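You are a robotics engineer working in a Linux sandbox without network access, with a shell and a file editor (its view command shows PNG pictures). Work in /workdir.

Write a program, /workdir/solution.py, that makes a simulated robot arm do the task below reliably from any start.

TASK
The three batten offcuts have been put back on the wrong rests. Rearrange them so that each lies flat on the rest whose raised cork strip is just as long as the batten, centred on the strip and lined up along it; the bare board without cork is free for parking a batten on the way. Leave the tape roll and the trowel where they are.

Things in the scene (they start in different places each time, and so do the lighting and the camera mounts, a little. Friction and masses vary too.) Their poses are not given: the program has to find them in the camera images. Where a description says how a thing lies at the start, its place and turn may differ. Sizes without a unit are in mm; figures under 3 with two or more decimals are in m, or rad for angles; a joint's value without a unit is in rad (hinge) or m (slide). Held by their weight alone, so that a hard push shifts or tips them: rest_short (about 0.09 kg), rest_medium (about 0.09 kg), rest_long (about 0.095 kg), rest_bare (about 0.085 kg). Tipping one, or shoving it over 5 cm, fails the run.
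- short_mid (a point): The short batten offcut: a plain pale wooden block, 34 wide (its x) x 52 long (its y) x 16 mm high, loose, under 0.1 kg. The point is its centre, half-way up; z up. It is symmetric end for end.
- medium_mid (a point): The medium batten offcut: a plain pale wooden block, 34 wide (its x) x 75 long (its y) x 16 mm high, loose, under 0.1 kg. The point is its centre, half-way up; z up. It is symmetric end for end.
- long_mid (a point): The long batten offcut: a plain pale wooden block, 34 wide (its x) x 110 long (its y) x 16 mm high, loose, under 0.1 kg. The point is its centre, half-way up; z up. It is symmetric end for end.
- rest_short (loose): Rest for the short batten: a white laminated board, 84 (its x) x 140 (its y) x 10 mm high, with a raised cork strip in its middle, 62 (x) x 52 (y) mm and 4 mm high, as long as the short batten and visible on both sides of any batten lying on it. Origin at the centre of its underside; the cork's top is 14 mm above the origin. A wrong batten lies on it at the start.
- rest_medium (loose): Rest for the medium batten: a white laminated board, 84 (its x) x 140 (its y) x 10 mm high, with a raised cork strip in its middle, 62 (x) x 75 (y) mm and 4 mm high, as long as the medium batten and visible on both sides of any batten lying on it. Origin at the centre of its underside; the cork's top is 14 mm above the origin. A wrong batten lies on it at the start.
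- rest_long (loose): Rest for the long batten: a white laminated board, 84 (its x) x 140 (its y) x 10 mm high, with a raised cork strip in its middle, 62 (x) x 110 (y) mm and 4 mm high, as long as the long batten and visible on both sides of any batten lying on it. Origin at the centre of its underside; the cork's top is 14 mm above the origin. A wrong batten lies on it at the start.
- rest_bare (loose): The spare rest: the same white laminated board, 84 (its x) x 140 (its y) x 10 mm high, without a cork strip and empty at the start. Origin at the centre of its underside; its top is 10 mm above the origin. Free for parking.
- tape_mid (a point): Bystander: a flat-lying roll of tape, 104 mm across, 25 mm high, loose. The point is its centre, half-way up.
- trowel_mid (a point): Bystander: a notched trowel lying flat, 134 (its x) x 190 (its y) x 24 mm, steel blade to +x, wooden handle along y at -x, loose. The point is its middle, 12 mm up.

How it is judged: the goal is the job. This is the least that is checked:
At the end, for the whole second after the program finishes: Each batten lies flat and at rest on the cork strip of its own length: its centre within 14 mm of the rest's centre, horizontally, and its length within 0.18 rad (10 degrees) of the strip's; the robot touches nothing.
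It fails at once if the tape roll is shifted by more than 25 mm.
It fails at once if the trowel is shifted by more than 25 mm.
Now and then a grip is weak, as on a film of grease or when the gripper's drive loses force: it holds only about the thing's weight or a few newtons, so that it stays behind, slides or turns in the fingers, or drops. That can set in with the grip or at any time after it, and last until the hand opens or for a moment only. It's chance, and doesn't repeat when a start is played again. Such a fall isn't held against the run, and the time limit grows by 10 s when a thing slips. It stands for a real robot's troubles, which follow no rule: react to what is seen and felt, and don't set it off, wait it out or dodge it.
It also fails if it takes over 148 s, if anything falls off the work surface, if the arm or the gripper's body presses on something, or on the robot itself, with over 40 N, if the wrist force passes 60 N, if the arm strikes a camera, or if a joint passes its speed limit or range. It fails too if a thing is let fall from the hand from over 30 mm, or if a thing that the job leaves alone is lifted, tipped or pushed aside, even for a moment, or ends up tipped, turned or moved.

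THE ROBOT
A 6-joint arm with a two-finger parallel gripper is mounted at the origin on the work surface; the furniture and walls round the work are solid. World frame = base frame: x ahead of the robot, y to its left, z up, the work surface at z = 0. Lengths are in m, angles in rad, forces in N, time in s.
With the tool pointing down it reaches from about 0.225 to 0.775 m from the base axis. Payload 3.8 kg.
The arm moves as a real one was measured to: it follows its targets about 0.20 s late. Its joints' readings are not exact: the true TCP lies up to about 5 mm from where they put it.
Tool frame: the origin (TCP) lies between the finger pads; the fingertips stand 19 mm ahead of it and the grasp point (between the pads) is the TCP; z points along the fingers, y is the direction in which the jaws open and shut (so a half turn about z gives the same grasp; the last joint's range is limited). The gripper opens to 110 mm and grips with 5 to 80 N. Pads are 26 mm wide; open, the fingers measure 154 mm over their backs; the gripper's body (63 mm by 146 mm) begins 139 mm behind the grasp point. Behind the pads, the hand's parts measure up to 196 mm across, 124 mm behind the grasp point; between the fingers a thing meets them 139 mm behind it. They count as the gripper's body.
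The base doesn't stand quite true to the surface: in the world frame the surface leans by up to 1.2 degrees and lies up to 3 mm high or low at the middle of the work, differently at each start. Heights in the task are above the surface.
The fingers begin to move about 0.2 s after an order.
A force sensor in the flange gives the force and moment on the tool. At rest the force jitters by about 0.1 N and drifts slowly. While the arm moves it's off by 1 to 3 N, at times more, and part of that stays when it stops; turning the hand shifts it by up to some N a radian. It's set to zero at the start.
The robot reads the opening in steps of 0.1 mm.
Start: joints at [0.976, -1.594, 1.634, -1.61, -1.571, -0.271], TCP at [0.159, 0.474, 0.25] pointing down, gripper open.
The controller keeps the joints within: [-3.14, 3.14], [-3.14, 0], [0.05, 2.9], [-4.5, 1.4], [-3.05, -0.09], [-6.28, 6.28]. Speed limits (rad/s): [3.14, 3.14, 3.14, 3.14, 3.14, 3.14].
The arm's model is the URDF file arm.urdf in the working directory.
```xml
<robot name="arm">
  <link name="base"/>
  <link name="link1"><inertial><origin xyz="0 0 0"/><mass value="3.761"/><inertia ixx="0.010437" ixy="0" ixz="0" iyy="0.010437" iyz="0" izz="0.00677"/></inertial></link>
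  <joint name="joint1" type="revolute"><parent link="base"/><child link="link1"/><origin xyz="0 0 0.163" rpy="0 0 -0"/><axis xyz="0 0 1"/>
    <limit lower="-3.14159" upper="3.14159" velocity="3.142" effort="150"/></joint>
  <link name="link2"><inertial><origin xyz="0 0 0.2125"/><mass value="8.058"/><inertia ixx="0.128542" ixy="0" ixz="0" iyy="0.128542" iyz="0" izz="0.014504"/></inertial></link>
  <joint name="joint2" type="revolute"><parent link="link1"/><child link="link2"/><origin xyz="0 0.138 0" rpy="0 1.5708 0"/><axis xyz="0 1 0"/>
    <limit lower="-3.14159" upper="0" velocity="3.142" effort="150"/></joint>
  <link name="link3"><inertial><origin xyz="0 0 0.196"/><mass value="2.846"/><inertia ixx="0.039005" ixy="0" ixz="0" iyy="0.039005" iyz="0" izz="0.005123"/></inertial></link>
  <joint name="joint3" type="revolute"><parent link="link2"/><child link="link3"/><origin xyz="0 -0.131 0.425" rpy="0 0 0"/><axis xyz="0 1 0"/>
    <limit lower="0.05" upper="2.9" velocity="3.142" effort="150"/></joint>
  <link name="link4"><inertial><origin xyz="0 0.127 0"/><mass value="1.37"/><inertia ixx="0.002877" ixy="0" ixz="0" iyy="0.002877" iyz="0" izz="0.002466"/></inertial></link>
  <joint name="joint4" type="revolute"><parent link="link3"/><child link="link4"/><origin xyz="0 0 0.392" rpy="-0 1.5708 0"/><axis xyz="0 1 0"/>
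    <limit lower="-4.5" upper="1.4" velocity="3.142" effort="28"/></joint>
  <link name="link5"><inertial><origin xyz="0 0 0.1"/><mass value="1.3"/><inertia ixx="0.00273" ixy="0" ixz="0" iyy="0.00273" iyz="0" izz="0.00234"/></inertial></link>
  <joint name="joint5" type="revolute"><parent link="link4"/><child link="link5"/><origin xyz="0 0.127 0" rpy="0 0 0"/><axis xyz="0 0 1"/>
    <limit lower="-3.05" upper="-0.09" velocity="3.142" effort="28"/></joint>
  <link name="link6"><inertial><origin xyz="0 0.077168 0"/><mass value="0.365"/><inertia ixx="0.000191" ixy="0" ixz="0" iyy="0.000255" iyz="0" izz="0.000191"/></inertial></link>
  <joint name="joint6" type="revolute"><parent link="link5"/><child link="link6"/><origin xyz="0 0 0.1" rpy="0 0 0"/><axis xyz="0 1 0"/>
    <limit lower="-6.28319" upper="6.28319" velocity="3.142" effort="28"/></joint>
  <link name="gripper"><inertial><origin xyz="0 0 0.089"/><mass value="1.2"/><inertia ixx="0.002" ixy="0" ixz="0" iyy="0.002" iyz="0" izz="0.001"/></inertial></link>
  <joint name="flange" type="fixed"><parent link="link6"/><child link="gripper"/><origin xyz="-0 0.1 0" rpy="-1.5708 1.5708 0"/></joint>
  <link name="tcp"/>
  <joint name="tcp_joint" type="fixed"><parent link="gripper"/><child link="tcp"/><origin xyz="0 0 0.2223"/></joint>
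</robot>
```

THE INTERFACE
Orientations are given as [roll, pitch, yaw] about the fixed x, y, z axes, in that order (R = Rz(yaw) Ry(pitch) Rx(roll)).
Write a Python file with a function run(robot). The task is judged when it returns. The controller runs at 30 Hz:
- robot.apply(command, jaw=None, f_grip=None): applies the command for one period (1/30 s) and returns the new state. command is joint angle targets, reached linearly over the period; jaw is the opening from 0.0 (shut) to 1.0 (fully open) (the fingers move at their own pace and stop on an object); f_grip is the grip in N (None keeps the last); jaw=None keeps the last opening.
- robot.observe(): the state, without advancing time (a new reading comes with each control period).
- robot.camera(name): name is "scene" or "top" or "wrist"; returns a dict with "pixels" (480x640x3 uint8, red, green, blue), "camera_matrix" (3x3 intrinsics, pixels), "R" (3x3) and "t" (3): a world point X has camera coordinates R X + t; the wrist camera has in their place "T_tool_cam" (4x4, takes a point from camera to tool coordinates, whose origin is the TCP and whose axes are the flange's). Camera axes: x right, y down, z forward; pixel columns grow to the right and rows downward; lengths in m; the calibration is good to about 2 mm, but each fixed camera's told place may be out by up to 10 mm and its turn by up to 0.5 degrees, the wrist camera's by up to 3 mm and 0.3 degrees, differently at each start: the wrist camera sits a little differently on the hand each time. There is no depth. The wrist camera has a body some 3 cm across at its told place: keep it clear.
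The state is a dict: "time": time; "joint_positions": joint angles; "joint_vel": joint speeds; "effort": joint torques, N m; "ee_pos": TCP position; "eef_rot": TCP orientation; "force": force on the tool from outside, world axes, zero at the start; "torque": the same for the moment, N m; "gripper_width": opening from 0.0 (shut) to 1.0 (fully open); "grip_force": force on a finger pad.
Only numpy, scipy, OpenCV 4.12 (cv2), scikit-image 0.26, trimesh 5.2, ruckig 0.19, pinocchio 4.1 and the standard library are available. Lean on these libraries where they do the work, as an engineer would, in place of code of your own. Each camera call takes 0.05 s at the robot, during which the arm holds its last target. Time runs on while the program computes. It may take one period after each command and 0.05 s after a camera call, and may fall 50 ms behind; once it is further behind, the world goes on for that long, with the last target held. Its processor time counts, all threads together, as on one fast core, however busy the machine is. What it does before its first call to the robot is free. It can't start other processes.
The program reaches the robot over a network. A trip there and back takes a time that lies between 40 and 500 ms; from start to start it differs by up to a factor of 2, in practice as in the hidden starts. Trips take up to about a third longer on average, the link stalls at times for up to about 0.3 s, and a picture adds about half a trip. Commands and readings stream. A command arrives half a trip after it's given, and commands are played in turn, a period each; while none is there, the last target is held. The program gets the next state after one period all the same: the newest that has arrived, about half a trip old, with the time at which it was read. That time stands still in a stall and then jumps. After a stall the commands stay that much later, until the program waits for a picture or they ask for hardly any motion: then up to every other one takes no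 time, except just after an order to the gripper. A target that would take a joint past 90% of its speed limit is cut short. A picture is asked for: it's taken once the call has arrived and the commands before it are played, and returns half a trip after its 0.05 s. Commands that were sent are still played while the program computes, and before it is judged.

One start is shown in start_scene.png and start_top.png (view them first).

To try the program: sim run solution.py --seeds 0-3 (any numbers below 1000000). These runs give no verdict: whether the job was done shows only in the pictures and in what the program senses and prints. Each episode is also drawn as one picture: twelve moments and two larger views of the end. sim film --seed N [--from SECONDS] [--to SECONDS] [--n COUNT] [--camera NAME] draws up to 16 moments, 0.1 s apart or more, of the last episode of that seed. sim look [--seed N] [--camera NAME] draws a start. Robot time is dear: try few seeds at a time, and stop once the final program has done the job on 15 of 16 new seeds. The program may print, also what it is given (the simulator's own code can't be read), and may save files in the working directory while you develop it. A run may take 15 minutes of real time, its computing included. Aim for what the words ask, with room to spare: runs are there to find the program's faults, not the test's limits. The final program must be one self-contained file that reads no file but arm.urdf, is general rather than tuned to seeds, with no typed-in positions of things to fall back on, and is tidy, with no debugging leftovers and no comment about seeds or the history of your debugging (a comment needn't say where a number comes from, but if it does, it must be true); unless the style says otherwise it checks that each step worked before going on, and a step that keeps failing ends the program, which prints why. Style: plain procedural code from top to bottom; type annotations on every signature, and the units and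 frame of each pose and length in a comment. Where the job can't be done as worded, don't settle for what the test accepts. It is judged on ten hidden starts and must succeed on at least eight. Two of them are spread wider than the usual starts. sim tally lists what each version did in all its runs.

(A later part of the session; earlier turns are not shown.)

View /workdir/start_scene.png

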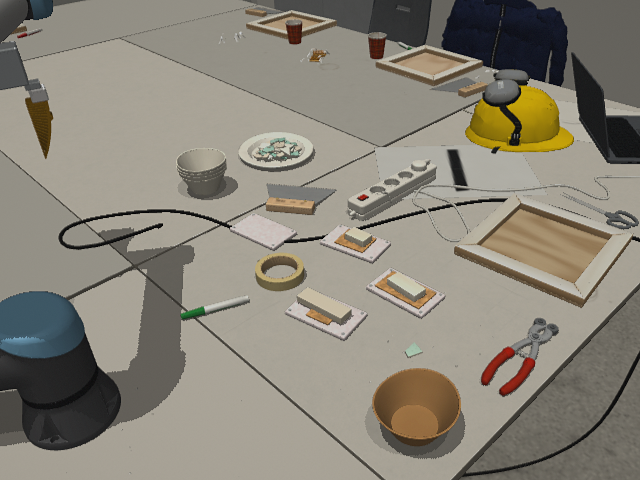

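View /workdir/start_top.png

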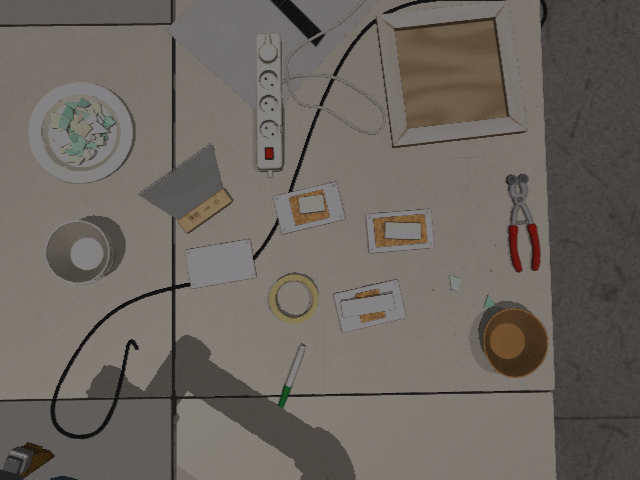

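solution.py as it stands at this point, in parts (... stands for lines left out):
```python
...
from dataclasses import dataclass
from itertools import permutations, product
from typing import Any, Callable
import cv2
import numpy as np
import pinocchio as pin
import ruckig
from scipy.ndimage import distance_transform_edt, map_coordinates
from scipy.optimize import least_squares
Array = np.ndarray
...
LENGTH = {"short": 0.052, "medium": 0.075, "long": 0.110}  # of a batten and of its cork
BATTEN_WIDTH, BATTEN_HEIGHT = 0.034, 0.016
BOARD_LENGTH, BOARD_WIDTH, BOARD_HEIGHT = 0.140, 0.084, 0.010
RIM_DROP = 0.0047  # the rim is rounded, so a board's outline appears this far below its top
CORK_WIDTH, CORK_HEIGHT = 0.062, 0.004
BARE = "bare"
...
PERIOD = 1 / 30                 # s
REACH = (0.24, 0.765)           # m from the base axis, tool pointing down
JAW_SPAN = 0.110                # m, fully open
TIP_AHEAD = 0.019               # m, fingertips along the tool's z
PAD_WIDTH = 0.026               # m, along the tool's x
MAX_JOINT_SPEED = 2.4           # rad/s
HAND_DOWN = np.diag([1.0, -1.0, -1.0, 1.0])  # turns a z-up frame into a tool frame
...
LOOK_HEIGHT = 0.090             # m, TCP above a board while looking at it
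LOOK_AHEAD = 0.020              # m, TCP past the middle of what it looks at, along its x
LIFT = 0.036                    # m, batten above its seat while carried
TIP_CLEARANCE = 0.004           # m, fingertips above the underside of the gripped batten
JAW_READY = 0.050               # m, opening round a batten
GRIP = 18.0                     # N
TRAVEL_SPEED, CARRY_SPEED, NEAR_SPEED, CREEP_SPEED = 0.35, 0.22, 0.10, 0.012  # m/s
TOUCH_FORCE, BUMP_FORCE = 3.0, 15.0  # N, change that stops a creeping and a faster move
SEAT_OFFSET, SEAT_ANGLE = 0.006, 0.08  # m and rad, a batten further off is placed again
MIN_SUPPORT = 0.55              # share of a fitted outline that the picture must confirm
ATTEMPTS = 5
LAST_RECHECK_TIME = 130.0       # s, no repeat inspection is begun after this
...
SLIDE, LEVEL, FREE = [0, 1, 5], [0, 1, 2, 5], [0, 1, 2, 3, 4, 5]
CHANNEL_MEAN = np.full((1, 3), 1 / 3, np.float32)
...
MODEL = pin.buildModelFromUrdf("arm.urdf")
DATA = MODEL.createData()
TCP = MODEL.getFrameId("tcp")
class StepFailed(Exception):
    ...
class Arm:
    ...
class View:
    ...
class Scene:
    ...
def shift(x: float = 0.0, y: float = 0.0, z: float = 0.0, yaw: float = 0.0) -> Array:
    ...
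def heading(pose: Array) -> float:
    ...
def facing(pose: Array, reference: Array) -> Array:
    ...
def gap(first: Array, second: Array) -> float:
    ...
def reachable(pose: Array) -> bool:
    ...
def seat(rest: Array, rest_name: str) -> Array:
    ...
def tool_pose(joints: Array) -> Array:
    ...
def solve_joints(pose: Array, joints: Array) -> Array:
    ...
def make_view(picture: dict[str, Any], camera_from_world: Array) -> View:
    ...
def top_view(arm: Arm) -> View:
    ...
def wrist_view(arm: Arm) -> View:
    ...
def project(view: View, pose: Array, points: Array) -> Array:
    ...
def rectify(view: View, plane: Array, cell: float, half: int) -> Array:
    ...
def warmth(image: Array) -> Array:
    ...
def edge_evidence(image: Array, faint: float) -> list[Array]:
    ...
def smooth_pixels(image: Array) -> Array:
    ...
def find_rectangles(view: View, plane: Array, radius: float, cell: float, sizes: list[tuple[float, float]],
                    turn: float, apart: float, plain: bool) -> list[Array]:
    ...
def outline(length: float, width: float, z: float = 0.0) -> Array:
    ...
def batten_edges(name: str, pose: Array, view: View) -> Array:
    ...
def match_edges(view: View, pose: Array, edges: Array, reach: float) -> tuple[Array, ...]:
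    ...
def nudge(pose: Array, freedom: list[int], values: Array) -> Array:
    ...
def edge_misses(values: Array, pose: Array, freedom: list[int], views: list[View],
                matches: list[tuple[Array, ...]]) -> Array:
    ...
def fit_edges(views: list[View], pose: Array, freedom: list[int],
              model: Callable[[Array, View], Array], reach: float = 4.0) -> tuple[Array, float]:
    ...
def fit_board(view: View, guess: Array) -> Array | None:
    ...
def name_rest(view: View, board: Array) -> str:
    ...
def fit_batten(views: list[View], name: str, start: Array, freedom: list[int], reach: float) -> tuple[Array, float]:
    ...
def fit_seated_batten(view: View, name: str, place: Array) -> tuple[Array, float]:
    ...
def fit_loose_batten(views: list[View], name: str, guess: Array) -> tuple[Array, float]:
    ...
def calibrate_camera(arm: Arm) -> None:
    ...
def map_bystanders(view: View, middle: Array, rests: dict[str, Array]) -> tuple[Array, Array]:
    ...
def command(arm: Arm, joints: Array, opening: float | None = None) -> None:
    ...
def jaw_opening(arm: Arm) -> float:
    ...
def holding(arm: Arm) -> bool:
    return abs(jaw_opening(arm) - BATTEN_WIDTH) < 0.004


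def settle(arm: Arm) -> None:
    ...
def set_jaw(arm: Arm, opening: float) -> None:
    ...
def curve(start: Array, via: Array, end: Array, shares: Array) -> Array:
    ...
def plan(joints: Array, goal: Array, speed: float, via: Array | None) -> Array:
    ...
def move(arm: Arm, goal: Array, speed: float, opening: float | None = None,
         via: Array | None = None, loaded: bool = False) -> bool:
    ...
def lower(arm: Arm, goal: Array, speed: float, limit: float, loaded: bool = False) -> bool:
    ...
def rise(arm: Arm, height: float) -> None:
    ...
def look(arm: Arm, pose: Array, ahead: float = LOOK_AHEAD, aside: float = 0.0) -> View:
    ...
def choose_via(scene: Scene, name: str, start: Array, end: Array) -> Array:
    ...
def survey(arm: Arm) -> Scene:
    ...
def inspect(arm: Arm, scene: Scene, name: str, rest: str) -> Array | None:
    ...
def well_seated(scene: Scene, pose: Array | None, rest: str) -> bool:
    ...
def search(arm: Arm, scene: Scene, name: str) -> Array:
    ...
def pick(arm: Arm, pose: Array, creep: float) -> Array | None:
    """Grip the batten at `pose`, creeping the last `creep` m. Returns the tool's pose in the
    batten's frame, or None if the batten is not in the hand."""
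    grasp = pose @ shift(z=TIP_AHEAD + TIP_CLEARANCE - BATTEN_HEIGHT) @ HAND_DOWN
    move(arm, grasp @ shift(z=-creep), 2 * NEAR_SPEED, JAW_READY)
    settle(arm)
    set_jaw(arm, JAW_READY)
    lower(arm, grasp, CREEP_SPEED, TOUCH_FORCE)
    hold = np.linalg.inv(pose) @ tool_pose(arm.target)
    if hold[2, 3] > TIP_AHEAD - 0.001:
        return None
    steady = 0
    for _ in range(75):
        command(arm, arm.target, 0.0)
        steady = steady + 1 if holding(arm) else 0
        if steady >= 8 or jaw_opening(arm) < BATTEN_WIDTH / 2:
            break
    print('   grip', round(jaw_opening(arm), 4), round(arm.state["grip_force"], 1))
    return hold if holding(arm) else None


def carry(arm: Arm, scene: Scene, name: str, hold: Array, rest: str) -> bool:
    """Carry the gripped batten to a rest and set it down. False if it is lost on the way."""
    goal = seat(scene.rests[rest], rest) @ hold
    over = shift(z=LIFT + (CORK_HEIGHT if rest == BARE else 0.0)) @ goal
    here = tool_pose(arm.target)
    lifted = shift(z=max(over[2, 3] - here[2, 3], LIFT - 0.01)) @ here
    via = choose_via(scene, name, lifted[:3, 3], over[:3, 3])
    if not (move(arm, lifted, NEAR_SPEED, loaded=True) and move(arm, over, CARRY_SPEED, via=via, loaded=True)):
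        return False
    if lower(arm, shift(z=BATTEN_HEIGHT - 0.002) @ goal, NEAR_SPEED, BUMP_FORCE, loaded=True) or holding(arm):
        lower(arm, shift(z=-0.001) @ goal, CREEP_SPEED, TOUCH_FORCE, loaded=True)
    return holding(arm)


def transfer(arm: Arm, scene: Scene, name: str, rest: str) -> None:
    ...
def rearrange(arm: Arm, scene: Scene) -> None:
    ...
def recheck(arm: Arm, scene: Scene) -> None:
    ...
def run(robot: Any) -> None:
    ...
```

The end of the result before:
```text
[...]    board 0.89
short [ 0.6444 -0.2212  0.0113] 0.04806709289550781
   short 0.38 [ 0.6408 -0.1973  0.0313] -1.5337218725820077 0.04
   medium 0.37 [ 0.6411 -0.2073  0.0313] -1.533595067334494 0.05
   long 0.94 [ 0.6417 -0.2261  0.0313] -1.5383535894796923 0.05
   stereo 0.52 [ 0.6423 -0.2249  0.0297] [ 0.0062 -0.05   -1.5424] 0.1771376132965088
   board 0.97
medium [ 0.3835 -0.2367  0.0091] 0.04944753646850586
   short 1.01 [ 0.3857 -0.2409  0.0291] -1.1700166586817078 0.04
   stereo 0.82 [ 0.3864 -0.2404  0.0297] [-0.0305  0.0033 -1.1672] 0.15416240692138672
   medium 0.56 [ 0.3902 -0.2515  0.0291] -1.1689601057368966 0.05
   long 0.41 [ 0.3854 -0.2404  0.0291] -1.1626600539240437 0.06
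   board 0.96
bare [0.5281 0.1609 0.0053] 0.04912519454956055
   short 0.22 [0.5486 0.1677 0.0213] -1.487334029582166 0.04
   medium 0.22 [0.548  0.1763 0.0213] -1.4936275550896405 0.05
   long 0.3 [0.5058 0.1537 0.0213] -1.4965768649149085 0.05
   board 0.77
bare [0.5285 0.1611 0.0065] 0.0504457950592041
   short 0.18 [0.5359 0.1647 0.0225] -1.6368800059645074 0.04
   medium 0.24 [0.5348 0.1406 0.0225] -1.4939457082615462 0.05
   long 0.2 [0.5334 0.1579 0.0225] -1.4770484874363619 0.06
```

```bash
cd /workdir; mkdir -p dev/rec; cat > dev/wrap.py <<'E'
import pickle,glob,sys,types
S=types.ModuleType('S');sys.modules['S']=S;exec(open('solution.py').read(),S.__dict__)
class Rec:
    def __init__(s,r):s.r=r;s.pics=[];s.log=[];s.st=None
    def observe(s):s.st=s.r.observe();return s.st
    def apply(s,q,jaw=None,f_grip=None):
        s.st=s.r.apply(q,jaw=jaw,f_grip=f_grip);s.log.append((q,jaw,s.st));return s.st
    def camera(s,n):
        c=s.r.camera(n);s.pics.append((n,c,s.st));return c
def run(robot):
    r=Rec(robot)
    try:S.run(r)
    finally:
        f='dev/rec/%d.pkl'%len(glob.glob('dev/rec/*.pkl'));pickle.dump((r.pics,r.log),open(f,'wb'));print(f)
E
sim run dev/wrap.py --seeds 24
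```

```text
seed 24: ran (85.06 s, 2.02 s of it while the program computed)
  peaks (forces smoothed over 0.04 s; joint_speed as a share of its limit): {'wrist_N': 18.35, 'joint_speed': 0.28}
  printed:
       tips [0.     0.003  0.0002] 1.02
       board 1.0
       cork short 0.7
       cork medium 0.71
       cork long 0.01
       board 0.98
       cork short 0.07
       board 0.97
       cork short 0.69
       cork medium -0.01
       board 0.98
       cork short 0.69
       cork medium 0.7
       cork long 0.71
        {('short', 'medium'): 1.0, ('long', 'medium'): np.float32(0.38), ('medium', 'short'): 0.92, ('long', 'short'): 0.95, ('short', 'long'): 0.87, ('medium', 'long'): 1.02}
    {'short': 'medium', 'medium': 'long', 'long': 'short'} {'medium': array([0.4132, 0.1619, 0.0057]), 'bare': array([ 0.6159, -0.0449,  0.0044]), 'short': array([ 0.5839, -0.2142,  0.0026]), 'long': array([ 0.3904, -0.2401, -0.0014])}
    long batten to the bare rest 11.4833
       board 1.0
       seated 0.97
       grip 0.0318 18.0
       stop 6.1 0.0023
       board 0.99
       seated 0.99
      on the bare rest: 0.2 mm and 0.1 degrees off
    short batten to the short rest 27.1917
       board 0.99
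       seated 1.01
       grip 0.0318 18.0
       board 0.99
       seated 0.95
      on the short rest: 2.0 mm and 0.3 degrees off
    medium batten to the medium rest 44.9417
       board 0.99
       seated 1.02
       grip 0.0319 18.0
       stop 4.5 0.0009
       board 0.99
       seated 1.02
      on the medium rest: 0.9 mm and 0.0 degrees off
    long batten to the long rest 61.8167
       board 0.99
       seated 0.99
       grip 0.0319 18.0
       stop 6.4 0.0009
       board 0.99
       seated 1.01
      on the long rest: 1.4 mm and 0.2 degrees off
       board 1.0
       seated 0.9
      on the short rest: 0.1 mm and 0.4 degrees off
       board 1.0
       seated 1.01
      on the medium rest: 1.4 mm and 0.0 degrees off
    Done: each batten lies on its own rest.
    dev/rec/0.pkl
seed 24 drawn, picture: /workdir/pics/film_5_24.png
1 run
```

View /workdir/pics/film_5_24.png

```bash
cd /workdir; cat > dev/show.py <<'E'
import sys,pickle,cv2,numpy as np
p,l=pickle.load(open(f'dev/rec/{sys.argv[1]}.pkl','rb'))
I=[]
for n,c,s in p:
    im=cv2.resize(c['pixels'][...,::-1],None,fx=.6,fy=.6,interpolation=cv2.INTER_AREA);cv2.putText(im,'%d %.1f'%(len(I),s['time']),(5,20),0,.6,(0,0,255),2);I.append(im)
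while len(I)%5:I.append(I[0]*0)
cv2.imwrite('m.png',np.vstack([np.hstack(I[i:i+5]) for i in range(0,len(I),5)]))
if len(sys.argv)>2:
  for q,j,s in l[::2]:
    if float(sys.argv[2])<s['time']<float(sys.argv[3]):print(round(s['time'],2),j and round(j,2),s['ee_pos'].round(4),s['force'].round(1),round(s['gripper_width']*110,1),round(s['grip_force'],1))
E
python dev/show.py 0 14 26
```

View /workdir/m.png

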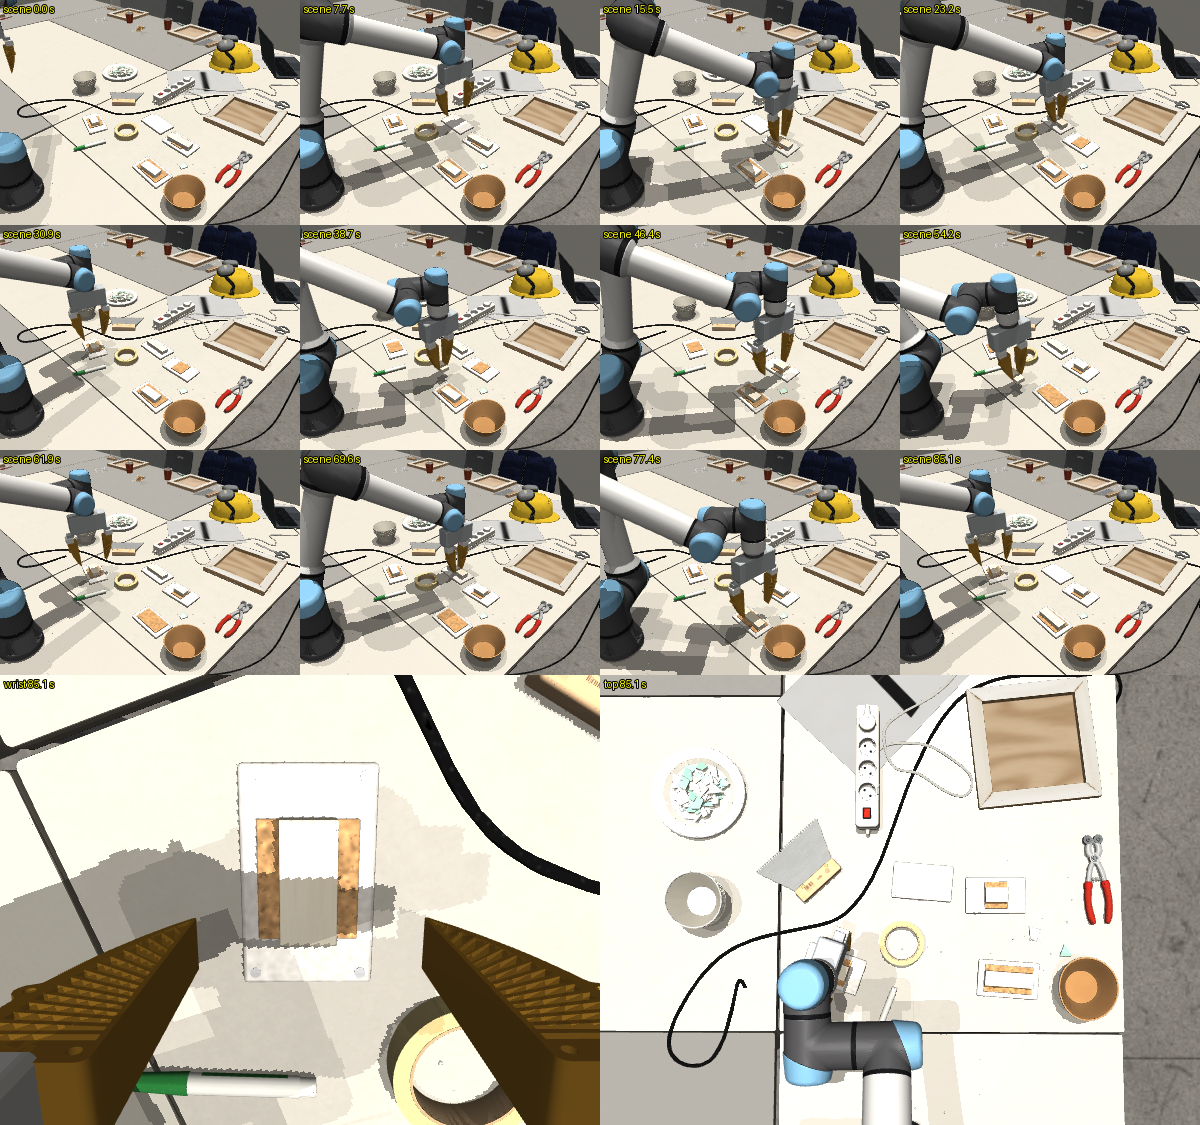

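```text
14.53 0.45 [ 0.5836 -0.2342  0.0926] [-0.7 -0.6  0.4] 110.0 0.0
14.59 0.45 [ 0.5836 -0.2342  0.0926] [-0.6 -0.7  0.4] 110.0 0.0
14.66 0.45 [ 0.5836 -0.2342  0.0926] [-0.5 -0.7  0.4] 110.0 0.0
14.72 0.45 [ 0.5836 -0.2342  0.0926] [-0.5 -0.6  0.4] 110.0 0.0
14.79 0.45 [ 0.5836 -0.2342  0.0926] [-0.7 -0.6  0.5] 110.0 0.0
14.85 0.45 [ 0.5836 -0.2342  0.0926] [-0.6 -0.7  0.6] 110.0 0.0
14.93 0.45 [ 0.5836 -0.2339  0.092 ] [-0.3 -0.6  1.1] 103.2 0.0
14.99 0.45 [ 0.5835 -0.2332  0.0904] [-0.2 -0.8  0.5] 81.0 0.0
15.06 0.45 [ 0.5833 -0.2317  0.0872] [-0.7 -0.8  0.5] 58.9 0.0
15.12 0.45 [ 0.5829 -0.2294  0.0821] [ 0.8 -0.7  1. ] 52.2 0.0
15.19 0.45 [ 0.5824 -0.2264  0.0756] [ 0.2 -1.   0.6] 50.6 0.0
15.26 None [ 0.5818 -0.2231  0.0683] [ 0.4 -0.7  1. ] 50.2 0.0
15.32 None [ 0.5812 -0.2199  0.0613] [-0.9 -1.1 -0.6] 50.1 0.0
15.39 None [ 0.5807 -0.2171  0.0554] [-0.1 -0.8 -0.8] 50.1 0.0
15.46 None [ 0.5803 -0.2152  0.0512] [-0.4 -0.  -0.8] 50.0 0.0
15.53 None [ 0.58   -0.2139  0.0487] [-0.5 -0.6 -0.1] 50.0 0.0
15.59 None [ 0.5799 -0.2133  0.0472] [-0.1 -0.5  0.1] 50.0 0.0
15.65 None [ 0.5799 -0.213   0.0465] [-0.4 -0.6 -0.1] 50.0 0.0
15.72 None [ 0.5798 -0.2128  0.0461] [-0.4 -0.8 -0.3] 50.0 0.0
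15.79 None [ 0.5798 -0.2127  0.0459] [-0.5 -1.2 -0. ] 50.0 0.0
15.86 None [ 0.5798 -0.2126  0.0458] [-0.6 -1.3  0.1] 50.0 0.0
15.92 None [ 0.5798 -0.2126  0.0457] [-0.6 -1.3 -0.1] 50.0 0.0
15.99 None [ 0.5798 -0.2126  0.0457] [-0.4 -1.1  0.1] 50.0 0.0
16.05 None [ 0.5798 -0.2126  0.0457] [-0.5 -1.2  0.1] 50.0 0.0
16.12 None [ 0.5798 -0.2126  0.0457] [-0.6 -1.2  0. ] 50.0 0.0
16.19 None [ 0.5798 -0.2126  0.0457] [-0.3 -1.3 -0.1] 50.0 0.0
16.25 None [ 0.5798 -0.2126  0.0456] [-0.6 -1.4  0.2] 50.0 0.0
16.32 None [ 0.5798 -0.2126  0.0454] [-0.5 -1.  -0.4] 50.0 0.0
16.39 None [ 0.5798 -0.2126  0.045 ] [-0.9 -1.1 -0.1] 50.0 0.0
16.46 None [ 0.5798 -0.2126  0.0444] [-0.4 -0.7 -0.2] 50.0 0.0
16.52 None [ 0.5798 -0.2126  0.0438] [-0.5 -0.9 -0. ] 50.0 0.0
16.59 None [ 0.5798 -0.2126  0.043 ] [-0.5 -1.1  0. ] 50.0 0.0
16.65 None [ 0.5798 -0.2126  0.0423] [-0.8 -0.7 -0.1] 50.0 0.0
16.73 None [ 0.5798 -0.2126  0.0414] [-0.9 -0.9  0.4] 50.0 0.0
16.78 None [ 0.5798 -0.2126  0.0407] [-0.5 -0.7  0.1] 50.0 0.0
16.86 None [ 0.5798 -0.2126  0.0399] [-0.2 -0.3  0.2] 50.0 0.0
16.91 None [ 0.5798 -0.2126  0.0393] [-0.5 -0.3  0. ] 50.0 0.0
16.98 None [ 0.5798 -0.2126  0.0384] [-0.6 -0.7  0.1] 50.0 0.0
17.06 None [ 0.5798 -0.2126  0.0375] [-0.6 -0.7  0.3] 50.0 0.0
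17.12 None [ 0.5798 -0.2126  0.0367] [-0.4 -0.4 -0.2] 50.0 0.0
17.19 None [ 0.5798 -0.2126  0.0359] [ 0.  -0.7  0.3] 50.0 0.0
17.26 None [ 0.5798 -0.2126  0.0351] [-0.5 -0.7 -0. ] 50.0 0.0
17.32 None [ 0.5798 -0.2126  0.0344] [-1.1 -0.6  0.1] 50.0 0.0
17.39 None [ 0.5798 -0.2126  0.0335] [-0.8 -1.  -0.3] 50.0 0.0
17.47 None [ 0.5798 -0.2126  0.0326] [-0.5 -1.1 -0.1] 50.0 0.0
17.52 None [ 0.5798 -0.2126  0.0319] [-0.6 -0.6 -0.2] 50.0 0.0
17.59 None [ 0.5798 -0.2126  0.0311] [-0.6 -0.3 -0.6] 50.0 0.0
17.65 None [ 0.5798 -0.2126  0.0305] [-0.9 -0.4 -0.5] 50.0 0.0
17.73 None [ 0.5798 -0.2126  0.0301] [-0.7 -0.2 -0.2] 50.0 0.0
17.79 None [ 0.5798 -0.2126  0.0299] [-0.4 -0.2 -0.2] 50.0 0.0
17.86 0.0 [ 0.5798 -0.2126  0.0298] [-0.4 -0.  -0.2] 50.0 0.0
17.93 0.0 [ 0.5798 -0.2126  0.0297] [-0.6 -0.4 -0.2] 50.0 0.0
17.98 0.0 [ 0.5798 -0.2126  0.0297] [-0.6 -0.3 -0.2] 50.0 0.0
18.06 0.0 [ 0.5798 -0.2126  0.0297] [-0.7 -0.4 -0. ] 50.0 0.0
18.11 0.0 [ 0.5798 -0.2126  0.0297] [-0.5 -0.2 -0.1] 50.0 0.0
18.19 0.0 [ 0.5798 -0.2126  0.0297] [-0.5 -0.4 -0. ] 50.0 0.0
18.27 0.0 [ 0.5798 -0.2126  0.0297] [-0.6 -0.3 -0. ] 50.0 0.0
18.32 0.0 [ 0.5798 -0.2126  0.0296] [-0.5 -0.2 -0.2] 38.5 0.0
18.39 0.0 [ 0.5798 -0.2126  0.0296] [-0.2 -0.2 -0.2] 31.8 18.0
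18.44 0.0 [ 0.5798 -0.2126  0.0296] [-0.4 -0.2 -0.2] 31.8 18.0
18.52 0.0 [ 0.5798 -0.2126  0.0296] [-0.3 -0.2 -0.4] 31.8 18.0
18.59 0.0 [ 0.5798 -0.2126  0.0296] [-0.3 -0.2 -0.3] 31.8 18.0
18.66 None [ 0.5798 -0.2126  0.0296] [-0.3 -0.3 -0.3] 31.8 18.0
18.73 None [ 0.5798 -0.2126  0.0296] [-0.3 -0.2 -0.4] 31.8 18.0
18.79 None [ 0.5798 -0.2126  0.0296] [-0.4 -0.3 -0.1] 31.8 18.0
18.85 None [ 0.5798 -0.2126  0.0296] [-0.2 -0.3 -0.4] 31.8 18.0
18.93 None [ 0.5798 -0.2126  0.0297] [-0.3 -0.3 -0.5] 31.8 18.0
18.99 None [ 0.5798 -0.2125  0.0297] [-0.1 -0.4 -1.4] 31.8 18.0
19.06 None [ 0.5797 -0.2125  0.0303] [-0.2 -0.2 -1.4] 31.8 18.0
19.12 None [ 0.5796 -0.2125  0.0321] [-0.2 -0.7 -1.1] 31.8 18.0
19.19 None [ 0.5796 -0.2125  0.0356] [-0.2 -0.2 -1.2] 31.8 18.0
19.26 None [ 0.5797 -0.2125  0.0404] [ 0.1 -0.8 -1.4] 31.8 18.0
19.32 None [ 0.5798 -0.2125  0.046 ] [-0.7 -0.8 -1.3] 31.8 18.0
19.39 None [ 0.5798 -0.2126  0.0519] [-1.1 -0.2 -1. ] 31.8 18.0
19.45 None [ 0.5799 -0.2126  0.0567] [-0.5  0.1 -0.5] 31.8 18.0
19.52 None [ 0.5799 -0.2126  0.0615] [-0.5 -0.1 -0.6] 31.8 18.0
19.59 None [ 0.5799 -0.2126  0.0642] [ 0.2 -0.8 -0.5] 31.8 18.0
19.66 None [ 0.5799 -0.2126  0.0657] [-0.4 -1.  -1.1] 31.8 18.0
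19.72 None [ 0.5799 -0.2124  0.0664] [-0.2 -1.  -1.1] 31.8 18.0
19.79 None [ 0.58   -0.2116  0.0669] [-0.8 -1.4 -0.8] 31.8 18.0
19.87 None [ 0.5804 -0.21    0.0671] [-1.5 -1.3 -1.1] 31.8 18.0
19.91 None [ 0.5806 -0.2086  0.0672] [-1.  -1.3 -0.9] 31.8 18.0
20.0 None [ 0.5817 -0.2039  0.0672] [-0.3 -1.8 -0.4] 31.8 18.0
20.04 None [ 0.5823 -0.201   0.0673] [-0.4 -1.5 -1.6] 31.8 18.0
20.12 None [ 0.5838 -0.1942  0.0673] [-0.1 -0.9 -0.5] 31.8 18.0
20.19 None [ 0.5852 -0.1878  0.0673] [-1.  -1.2 -0.3] 31.8 18.0
20.26 None [ 0.5867 -0.1808  0.0673] [-1.  -1.3 -0.4] 31.8 18.0
20.32 None [ 0.5884 -0.1731  0.0673] [-0.5 -1.2 -0.5] 31.8 18.0
20.39 None [ 0.5902 -0.1649  0.0673] [-0.8 -1.3 -1.2] 31.8 18.0
20.46 None [ 0.5921 -0.1561  0.0673] [-0.6 -0.6 -1.2] 31.8 18.0
20.52 None [ 0.5941 -0.1467  0.0673] [-0.2 -0.6 -0.7] 31.8 18.0
20.59 None [ 0.5963 -0.1368  0.0673] [-0.9 -1.1 -1.3] 31.8 18.0
20.65 None [ 0.5983 -0.1278  0.0673] [-1.1 -1.  -0.9] 31.8 18.0
20.73 None [ 0.6009 -0.1155  0.0673] [-0.2 -0.5 -0.5] 31.8 18.0
20.79 None [ 0.6034 -0.104   0.0673] [-1.1 -0.9 -0.5] 31.8 18.0
20.86 None [ 0.606  -0.0921  0.0673] [-0.7 -0.9 -1.9] 31.8 18.0
20.92 None [ 0.6082 -0.0819  0.0673] [-0.6 -0.5 -1.6] 31.8 18.0
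20.99 None [ 0.6107 -0.0699  0.0673] [ 0.2 -0.1 -0.6] 31.8 18.0
21.06 None [ 0.6126 -0.0611  0.0673] [ 0.   0.9 -1.2] 31.8 18.0
21.12 None [ 0.6138 -0.0552  0.0673] [-0.9  0.8 -1. ] 31.8 18.0
21.12 None [ 0.6138 -0.0552  0.0673] [-0.9  0.8 -1. ] 31.8 18.0
21.12 None [ 0.6138 -0.0552  0.0673] [-0.9  0.8 -1. ] 31.8 18.0
21.12 None [ 0.6138 -0.0552  0.0673] [-0.9  0.8 -1. ] 31.8 18.0
21.39 None [ 0.6157 -0.0456  0.0665] [-0.7 -0.4 -1.5] 31.8 18.0
21.45 None [ 0.6157 -0.0453  0.0661] [-1.2 -0.8 -1.3] 31.8 18.0
21.52 None [ 0.6158 -0.0451  0.0658] [-0.6 -0.9 -0.9] 31.8 18.0
21.58 None [ 0.6159 -0.045   0.0651] [-0.7 -0.4 -0.4] 31.8 18.0
21.65 None [ 0.616 -0.045  0.063] [-0.8 -1.2 -0.3] 31.8 18.0
21.73 None [ 0.6159 -0.0449  0.0587] [-1.4 -0.1 -0.2] 31.8 18.0
21.79 None [ 0.6159 -0.0449  0.0541] [-0.3 -0.2 -0.9] 31.8 18.0
21.84 None [ 0.6159 -0.0449  0.0506] [-0.3 -0.1 -1.3] 31.8 18.0
21.91 None [ 0.6158 -0.0449  0.0468] [-0.7 -0.5 -1.2] 31.8 18.0
21.99 None [ 0.6157 -0.0448  0.0439] [-0.3 -0.1 -1. ] 31.8 18.0
22.06 None [ 0.6158 -0.0448  0.0426] [-0.1 -0.2 -0.7] 31.8 18.0
22.11 None [ 0.6158 -0.0448  0.0421] [ 0.3 -0.3 -0.5] 31.8 18.0
22.19 None [ 0.6158 -0.0448  0.0417] [ 0.1  0.5 -0.1] 31.8 18.0
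22.25 None [ 0.6158 -0.0448  0.0415] [ 0.2  0.4 -0.2] 31.8 18.0
22.32 None [ 0.6158 -0.0448  0.0414] [ 0.2  0.4 -0.1] 31.8 18.0
22.39 None [ 0.6158 -0.0449  0.0414] [ 0.2  0.5 -0.4] 31.8 18.0
22.47 None [ 0.6158 -0.0448  0.0413] [-0.1  0.5 -0.4] 31.8 18.0
22.52 None [ 0.6158 -0.0449  0.0413] [-0.   0.7 -0.3] 31.8 18.0
22.59 None [ 0.6158 -0.0449  0.0413] [-0.1  0.6 -0.3] 31.8 18.0
22.66 None [ 0.6158 -0.0449  0.0413] [ 0.3  0.8 -0.2] 31.8 18.0
22.73 None [ 0.6158 -0.0449  0.0411] [ 0.1  0.6 -0.4] 31.8 18.0
22.79 None [ 0.6158 -0.0449  0.0407] [-0.1  0.5 -0.6] 31.8 18.0
22.86 None [ 0.6158 -0.0449  0.0401] [-0.4  0.4 -0.9] 31.8 18.0
22.93 None [ 0.6158 -0.0449  0.0394] [-0.1 -0.1 -0.5] 31.8 18.0
22.99 None [ 0.6158 -0.0449  0.0387] [-0.   0.3 -0.5] 31.8 18.0
23.05 None [ 0.6158 -0.0449  0.038 ] [-0.4  0.2 -0.4] 31.8 18.0
23.12 None [ 0.6158 -0.0449  0.0372] [ 0.   0.  -0.3] 31.8 18.0
23.19 None [ 0.6158 -0.0449  0.0364] [ 0.2  0.1 -0.4] 31.8 18.0
23.26 None [ 0.6158 -0.0449  0.0356] [-0.1  0.2 -0.5] 31.8 18.0
23.32 None [ 0.6158 -0.0449  0.0349] [-0.1 -0.3 -0.6] 31.8 18.0
23.39 None [ 0.6158 -0.0449  0.034 ] [-0.7  0.  -0.4] 31.8 18.0
23.45 None [ 0.6158 -0.0449  0.0333] [-0.6 -0.2 -0.5] 31.8 18.0
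23.52 None [ 0.6158 -0.0449  0.0324] [-0.8 -0.  -0.4] 31.8 18.0
23.59 None [ 0.6158 -0.0449  0.0317] [-1.2  0.1 -0.1] 31.8 18.0
23.65 None [ 0.6158 -0.0449  0.031 ] [-0.5 -0.6 -0. ] 31.8 18.0
23.73 None [ 0.6158 -0.0449  0.0301] [ 0.2  0.1 -0.4] 31.8 18.0
23.77 None [ 0.6158 -0.0449  0.0295] [-0.3  0.1 -0.4] 31.8 18.0
23.85 None [ 0.6159 -0.0449  0.0287] [-1.8  0.3  5.7] 31.8 18.0
23.93 None [ 0.6162 -0.045   0.0284] [-2.6  0.6 11.4] 31.8 18.0
23.98 None [ 0.6164 -0.045   0.0282] [-3.1  0.6 14.5] 31.8 18.0
24.06 None [ 0.6166 -0.0451  0.0281] [-3.7  0.8 16.7] 31.8 18.0
24.12 None [ 0.6167 -0.0451  0.028 ] [-3.8  0.9 17.6] 31.8 18.0
24.19 None [ 0.6167 -0.0451  0.028 ] [-3.9  0.9 18.1] 31.8 18.0
24.26 None [ 0.6167 -0.0451  0.028 ] [-3.1  0.8 15.9] 31.8 18.0
24.32 None [ 0.6167 -0.0451  0.0282] [-0.6 -0.  10.2] 31.8 18.0
24.38 None [ 0.6166 -0.0451  0.0285] [ 0.6 -0.   3.9] 31.8 18.0
24.46 None [ 0.6161 -0.0449  0.0288] [-0.5  0.2 -0.5] 31.8 18.0
24.52 None [ 0.6159 -0.0449  0.029 ] [-0.4  0.1 -0.9] 31.8 18.0
24.59 None [ 0.6158 -0.0448  0.0292] [-0.1  0.2 -0.9] 31.8 18.0
24.66 None [ 0.6159 -0.0449  0.0294] [-0.   0.3 -0.7] 31.8 18.0
24.73 0.45 [ 0.6158 -0.0448  0.0295] [ 0.   0.2 -1. ] 31.8 18.0
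24.79 0.45 [ 0.6158 -0.0448  0.0295] [ 0.   0.2 -0.8] 31.8 18.0
24.86 0.45 [ 0.6158 -0.0448  0.0296] [ 0.2  0.3 -1.1] 31.8 18.0
24.92 0.45 [ 0.6158 -0.0448  0.0296] [ 0.   0.4 -0.8] 31.8 18.0
24.99 0.45 [ 0.6158 -0.0448  0.0296] [ 0.1  0.3 -1. ] 31.8 18.0
25.06 0.45 [ 0.6158 -0.0448  0.0296] [ 0.1  0.2 -1. ] 31.8 18.0
25.12 0.45 [ 0.6158 -0.0448  0.0296] [ 0.3  0.3 -0.9] 31.8 18.0
25.19 0.45 [ 0.6158 -0.0449  0.0296] [ 0.1  0.2 -0. ] 42.0 0.0
25.25 0.45 [ 0.6159 -0.0449  0.0297] [ 0.2  0.4 -0. ] 47.6 0.0
25.32 None [ 0.6159 -0.0449  0.0297] [ 0.2  0.2 -0.3] 49.4 0.0
25.39 None [ 0.6159 -0.0449  0.0297] [ 0.2  0.2 -0.3] 49.9 0.0
25.46 None [ 0.6159 -0.0449  0.0297] [ 0.1  0.2 -0.3] 50.0 0.0
25.52 None [ 0.6159 -0.0449  0.0297] [ 0.1  0.2 -0.3] 50.0 0.0
25.59 None [ 0.6159 -0.0449  0.0297] [ 0.2  0.3 -0.2] 50.0 0.0
25.65 None [ 0.6159 -0.0449  0.0297] [-0.1  0.5 -0.2] 50.0 0.0
25.73 None [ 0.6158 -0.0448  0.03  ] [0.1 0.2 0. ] 50.0 0.0
25.79 None [ 0.6158 -0.0448  0.0312] [-0.2  0.5  0.3] 50.0 0.0
25.86 None [ 0.6157 -0.0448  0.034 ] [-0.2 -0.5 -0.2] 50.0 0.0
25.93 None [ 0.6157 -0.0448  0.0389] [-0.8  0.6 -0.3] 50.0 0.0
25.99 1.0 [ 0.6158 -0.0449  0.0455] [-0.4  0.1 -1.1] 50.0 0.0
```

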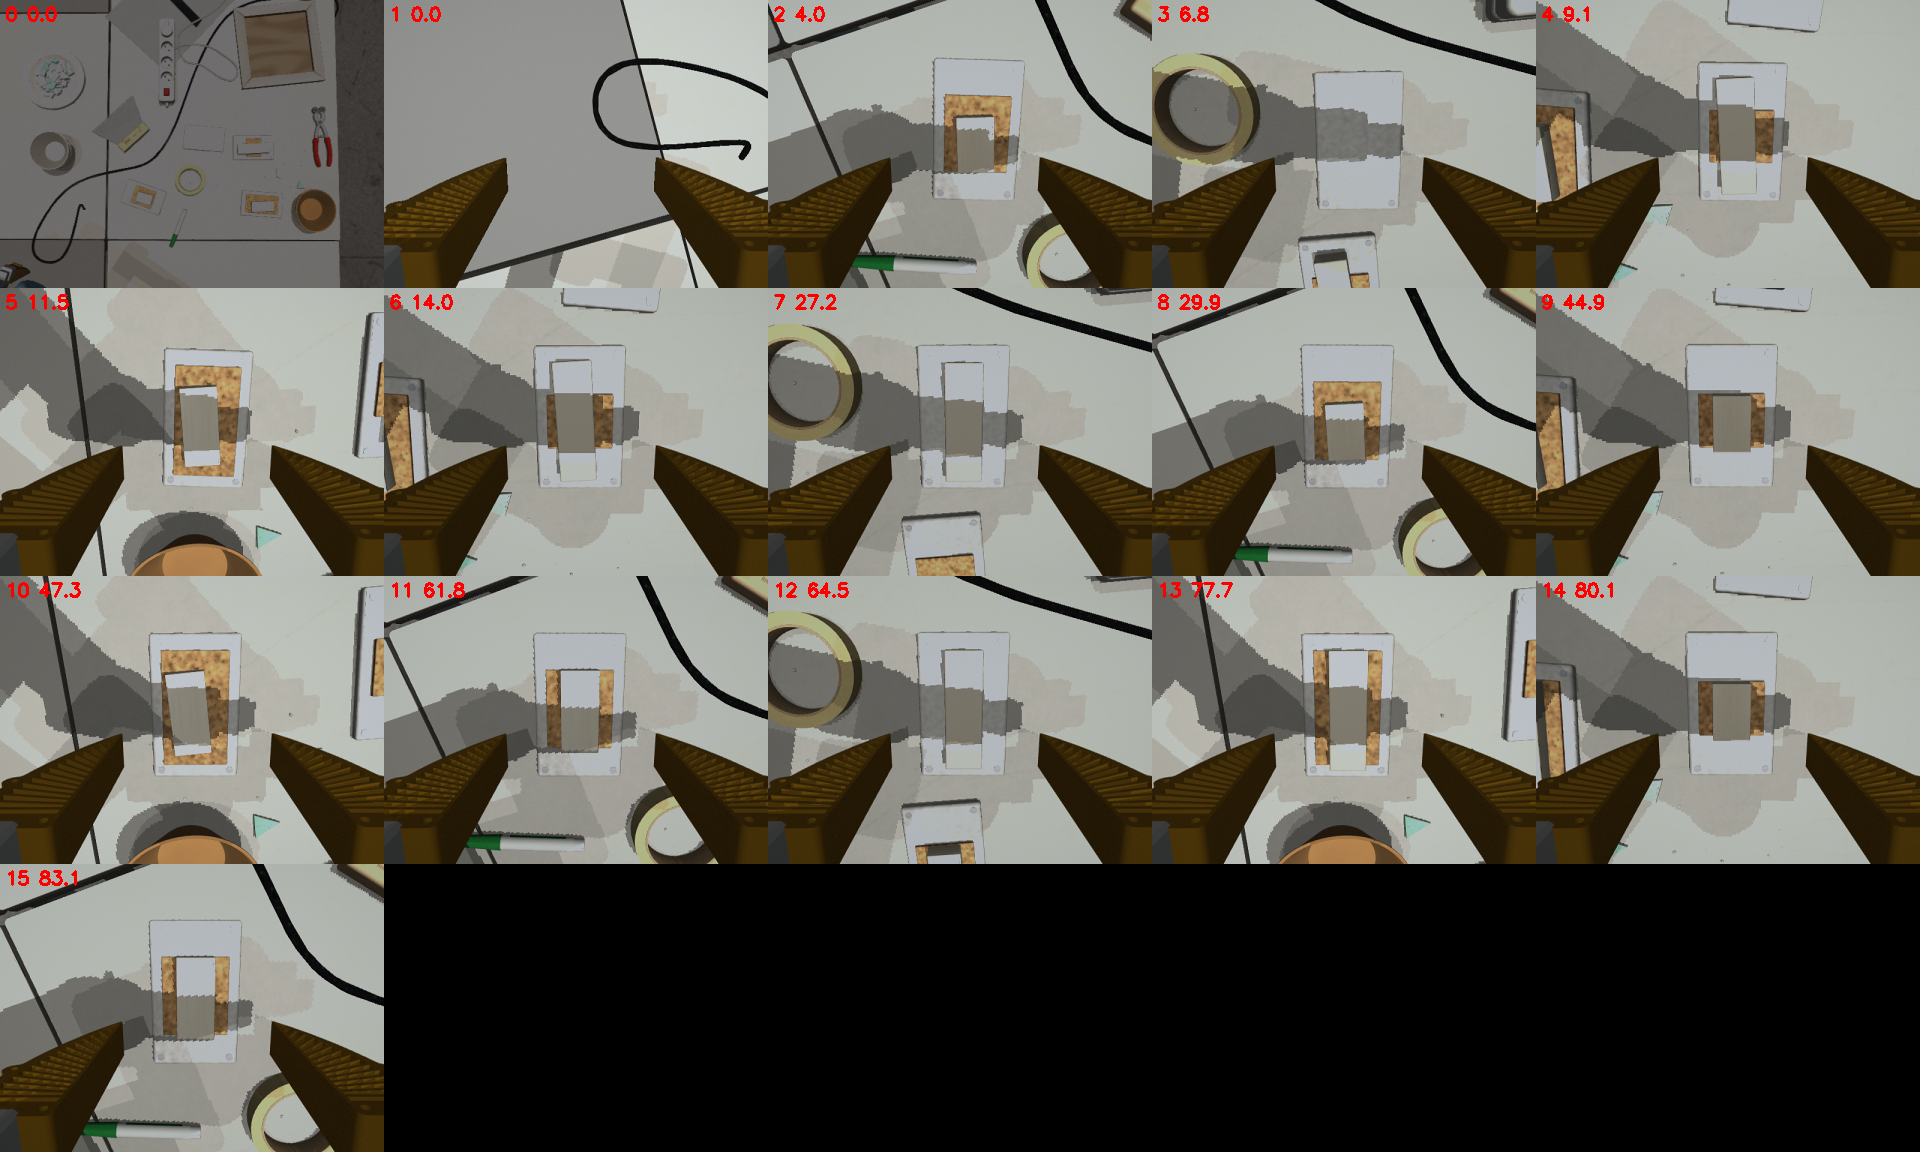

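```bash
cd /workdir; python - <<'E'
s=open('solution.py').read()
def R(a,b):
    global s
    assert s.count(a)==1,a
    s=s.replace(a,b)
R("    return abs(jaw_opening(arm) - BATTEN_WIDTH) < 0.004",'    """Whether the closing fingers are held apart by a batten, even one that has rolled over."""\n    return BATTEN_HEIGHT / 2 < jaw_opening(arm) < BATTEN_WIDTH + 0.007')
R("shift(z=-0.001) @ goal","shift(z=0.0005) @ goal")
R("jaw_opening(arm) < BATTEN_WIDTH / 2","jaw_opening(arm) < BATTEN_HEIGHT / 2")
open('solution.py','w').write(s)
E
for s in 20 15 2 3; do sim run dev/wrap.py --seeds $s | grep -v -e 'cork' -e 'board 0.9' -e 'board 1.0' -e 'seated 0.9' -e 'seated 1.0'; done
```

```text
seed 20: ran (80.1 s, 1.89 s of it while the program computed)
  peaks (forces smoothed over 0.04 s; joint_speed as a share of its limit): {'wrist_N': 2.12, 'joint_speed': 0.47}
  printed:
       tips [ 0.      0.0004 -0.0016] 1.02
        {('short', 'long'): 0.38, ('medium', 'long'): 1.02, ('medium', 'short'): 0.47, ('long', 'short'): 0.99, ('short', 'medium'): 0.97, ('long', 'medium'): np.float32(0.31)}
    {'short': 'medium', 'medium': 'long', 'long': 'short'} {'bare': array([0.5288, 0.1616, 0.0054]), 'long': array([ 0.528 , -0.0949,  0.0089]), 'short': array([ 0.6451, -0.2207,  0.0115]), 'medium': array([ 0.3842, -0.2364,  0.0092])}
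    medium batten to the bare rest 11.5667
       grip 0.0318 18.0
      on the bare rest: 0.7 mm and 0.0 degrees off
    long batten to the long rest 26.625
       grip 0.0318 18.0
      on the long rest: 0.9 mm and 0.5 degrees off
    short batten to the short rest 41.525
       grip 0.0318 18.0
      on the short rest: 0.1 mm and 0.4 degrees off
    medium batten to the medium rest 55.9333
       grip 0.0318 18.0
      on the medium rest: 0.7 mm and 0.3 degrees off
      on the long rest: 0.9 mm and 0.2 degrees off
      on the short rest: 0.3 mm and 0.4 degrees off
    Done: each batten lies on its own rest.
    dev/rec/1.pkl
seed 20 drawn, picture: /workdir/pics/film_6_20.png
1 run
seed 15: ran (85.28 s, 2.23 s of it while the program computed)
  peaks (forces smoothed over 0.04 s; joint_speed as a share of its limit): {'wrist_N': 31.65, 'joint_speed': 0.32}
  printed:
       tips [ 0.      0.0034 -0.0025] 1.02
        {('short', 'medium'): 1.02, ('long', 'medium'): np.float32(0.27), ('short', 'long'): 0.38, ('medium', 'long'): 1.02, ('medium', 'short'): 0.27, ('long', 'short'): 0.96}
    {'short': 'medium', 'medium': 'long', 'long': 'short'} {'medium': array([0.4653, 0.1855, 0.0066]), 'long': array([0.627 , 0.0928, 0.0055]), 'short': array([ 0.436 , -0.049 ,  0.0029]), 'bare': array([ 0.6201, -0.3035, -0.0009])}
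    long batten to the bare rest 11.0083
       grip 0.0318 18.0
      on the bare rest: 0.2 mm and 0.0 degrees off
    short batten to the short rest 25.7333
       grip 0.0335 2.6
      the batten slipped out 33.6
       loose 0.98 [0.4667 0.1924 0.0289] 0.0066 [-0.04  0.02 -1.65]
       grip 0.0314 18.0
       stop 7.1 0.0068
      on the short rest: 0.5 mm and 0.1 degrees off
    medium batten to the medium rest 50.8583
       grip 0.0316 18.0
      on the medium rest: 0.2 mm and 0.0 degrees off
    long batten to the long rest 64.075
       grip 0.0316 18.0
      on the long rest: 0.7 mm and 0.1 degrees off
      on the medium rest: 0.2 mm and 0.0 degrees off
      on the short rest: 0.5 mm and 0.1 degrees off
    Done: each batten lies on its own rest.
    dev/rec/2.pkl
seed 15 drawn, picture: /workdir/pics/film_7_15.png
1 run
seed 2: ran (73.87 s, 2.03 s of it while the program computed)
  peaks (forces smoothed over 0.04 s; joint_speed as a share of its limit): {'wrist_N': 1.92, 'joint_speed': 0.42}
  printed:
       tips [-0.     -0.0002 -0.0002] 1.02
        {('short', 'medium'): 1.02, ('long', 'medium'): np.float32(0.48), ('medium', 'short'): 0.4, ('long', 'short'): 1.0, ('short', 'long'): 0.4, ('medium', 'long'): 1.02}
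    {'short': 'medium', 'medium': 'long', 'long': 'short'} {'bare': array([0.454 , 0.1716, 0.0049]), 'medium': array([ 0.6242, -0.0115,  0.0028]), 'short': array([ 5.021e-01, -1.798e-01, -5.000e-04]), 'long': array([ 6.462e-01, -2.004e-01, -2.000e-04])}
    short batten to the bare rest 10.375
       grip 0.0319 18.0
      on the bare rest: 0.5 mm and 0.3 degrees off
    medium batten to the medium rest 24.0167
       grip 0.032 18.0
      on the medium rest: 0.3 mm and 0.1 degrees off
    long batten to the long rest 38.4167
       grip 0.0319 18.0
      on the long rest: 0.5 mm and 0.1 degrees off
    short batten to the short rest 51.7417
       grip 0.0319 18.0
      on the short rest: 0.6 mm and 0.1 degrees off
      on the long rest: 0.6 mm and 0.1 degrees off
      on the medium rest: 0.2 mm and 0.1 degrees off
    Done: each batten lies on its own rest.
    dev/rec/3.pkl
seed 2 drawn, picture: /workdir/pics/film_8_2.png
1 run
seed 3: ran (126.13 s, 2.93 s of it while the program computed)
  peaks (forces smoothed over 0.04 s; joint_speed as a share of its limit): {'wrist_N': 17.6, 'joint_speed': 0.42}
  printed:
       tips [ 0.      0.0006 -0.002 ] 1.02
       board 0.72
        {('short', 'medium'): 1.02, ('long', 'medium'): np.float32(0.59), ('medium', 'short'): 0.38, ('long', 'short'): 0.89, ('short', 'long'): 0.4, ('medium', 'long'): 1.02}
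    {'short': 'medium', 'medium': 'long', 'long': 'short'} {'bare': array([0.469 , 0.1338, 0.0034]), 'medium': array([ 0.6665, -0.0284,  0.0039]), 'short': array([ 0.4059, -0.1523, -0.    ]), 'long': array([ 0.5973, -0.2626,  0.0043])}
    short batten to the bare rest 11.4083
       grip 0.0319 18.0
      on the bare rest: 1.7 mm and 0.3 degrees off
    medium batten to the medium rest 26.3667
       grip 0.0318 18.0
       stop 7.4 0.0023
      on the medium rest: 1.6 mm and 0.1 degrees off
    long batten to the long rest 41.7333
       grip 0.0318 18.0
      on the long rest: 0.6 mm and 0.1 degrees off
    short batten to the short rest 56.2
       grip 0.0318 18.0
      on the short rest: 0.8 mm and 0.5 degrees off
      on the long rest: 0.2 mm and 0.1 degrees off
       board 0.72
      on the medium rest: 18.5 mm and 0.4 degrees off
    medium batten to the medium rest 75.5917
       grip 0.0319 18.0
       board 0.67
      on the medium rest: 18.8 mm and 0.2 degrees off
       loose 0.52 [0.6803 0.0143 0.0135] 0.0039 [ 0.16 -0.05  2.87]
       loose 0.89 [ 0.6635 -0.04    0.0242] 0.0039 [ 0.08  0.   -1.86]
       grip 0.0322 17.9
       stop 3.4 0.001
      on the medium rest: 15.2 mm and 0.1 degrees off
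       loose 0.92 [ 0.6689 -0.0215  0.021 ] 0.0039 [ 0.05 -0.2  -1.87]
       stop 3.9 0.0017
       grip 0.032 18.2
       stop 3.4 0.0024
      on the medium rest: 1.7 mm and 0.2 degrees off
    Done: each batten lies on its own rest.
    dev/rec/4.pkl
seed 3 drawn, picture: /workdir/pics/film_9_3.png
1 run
```

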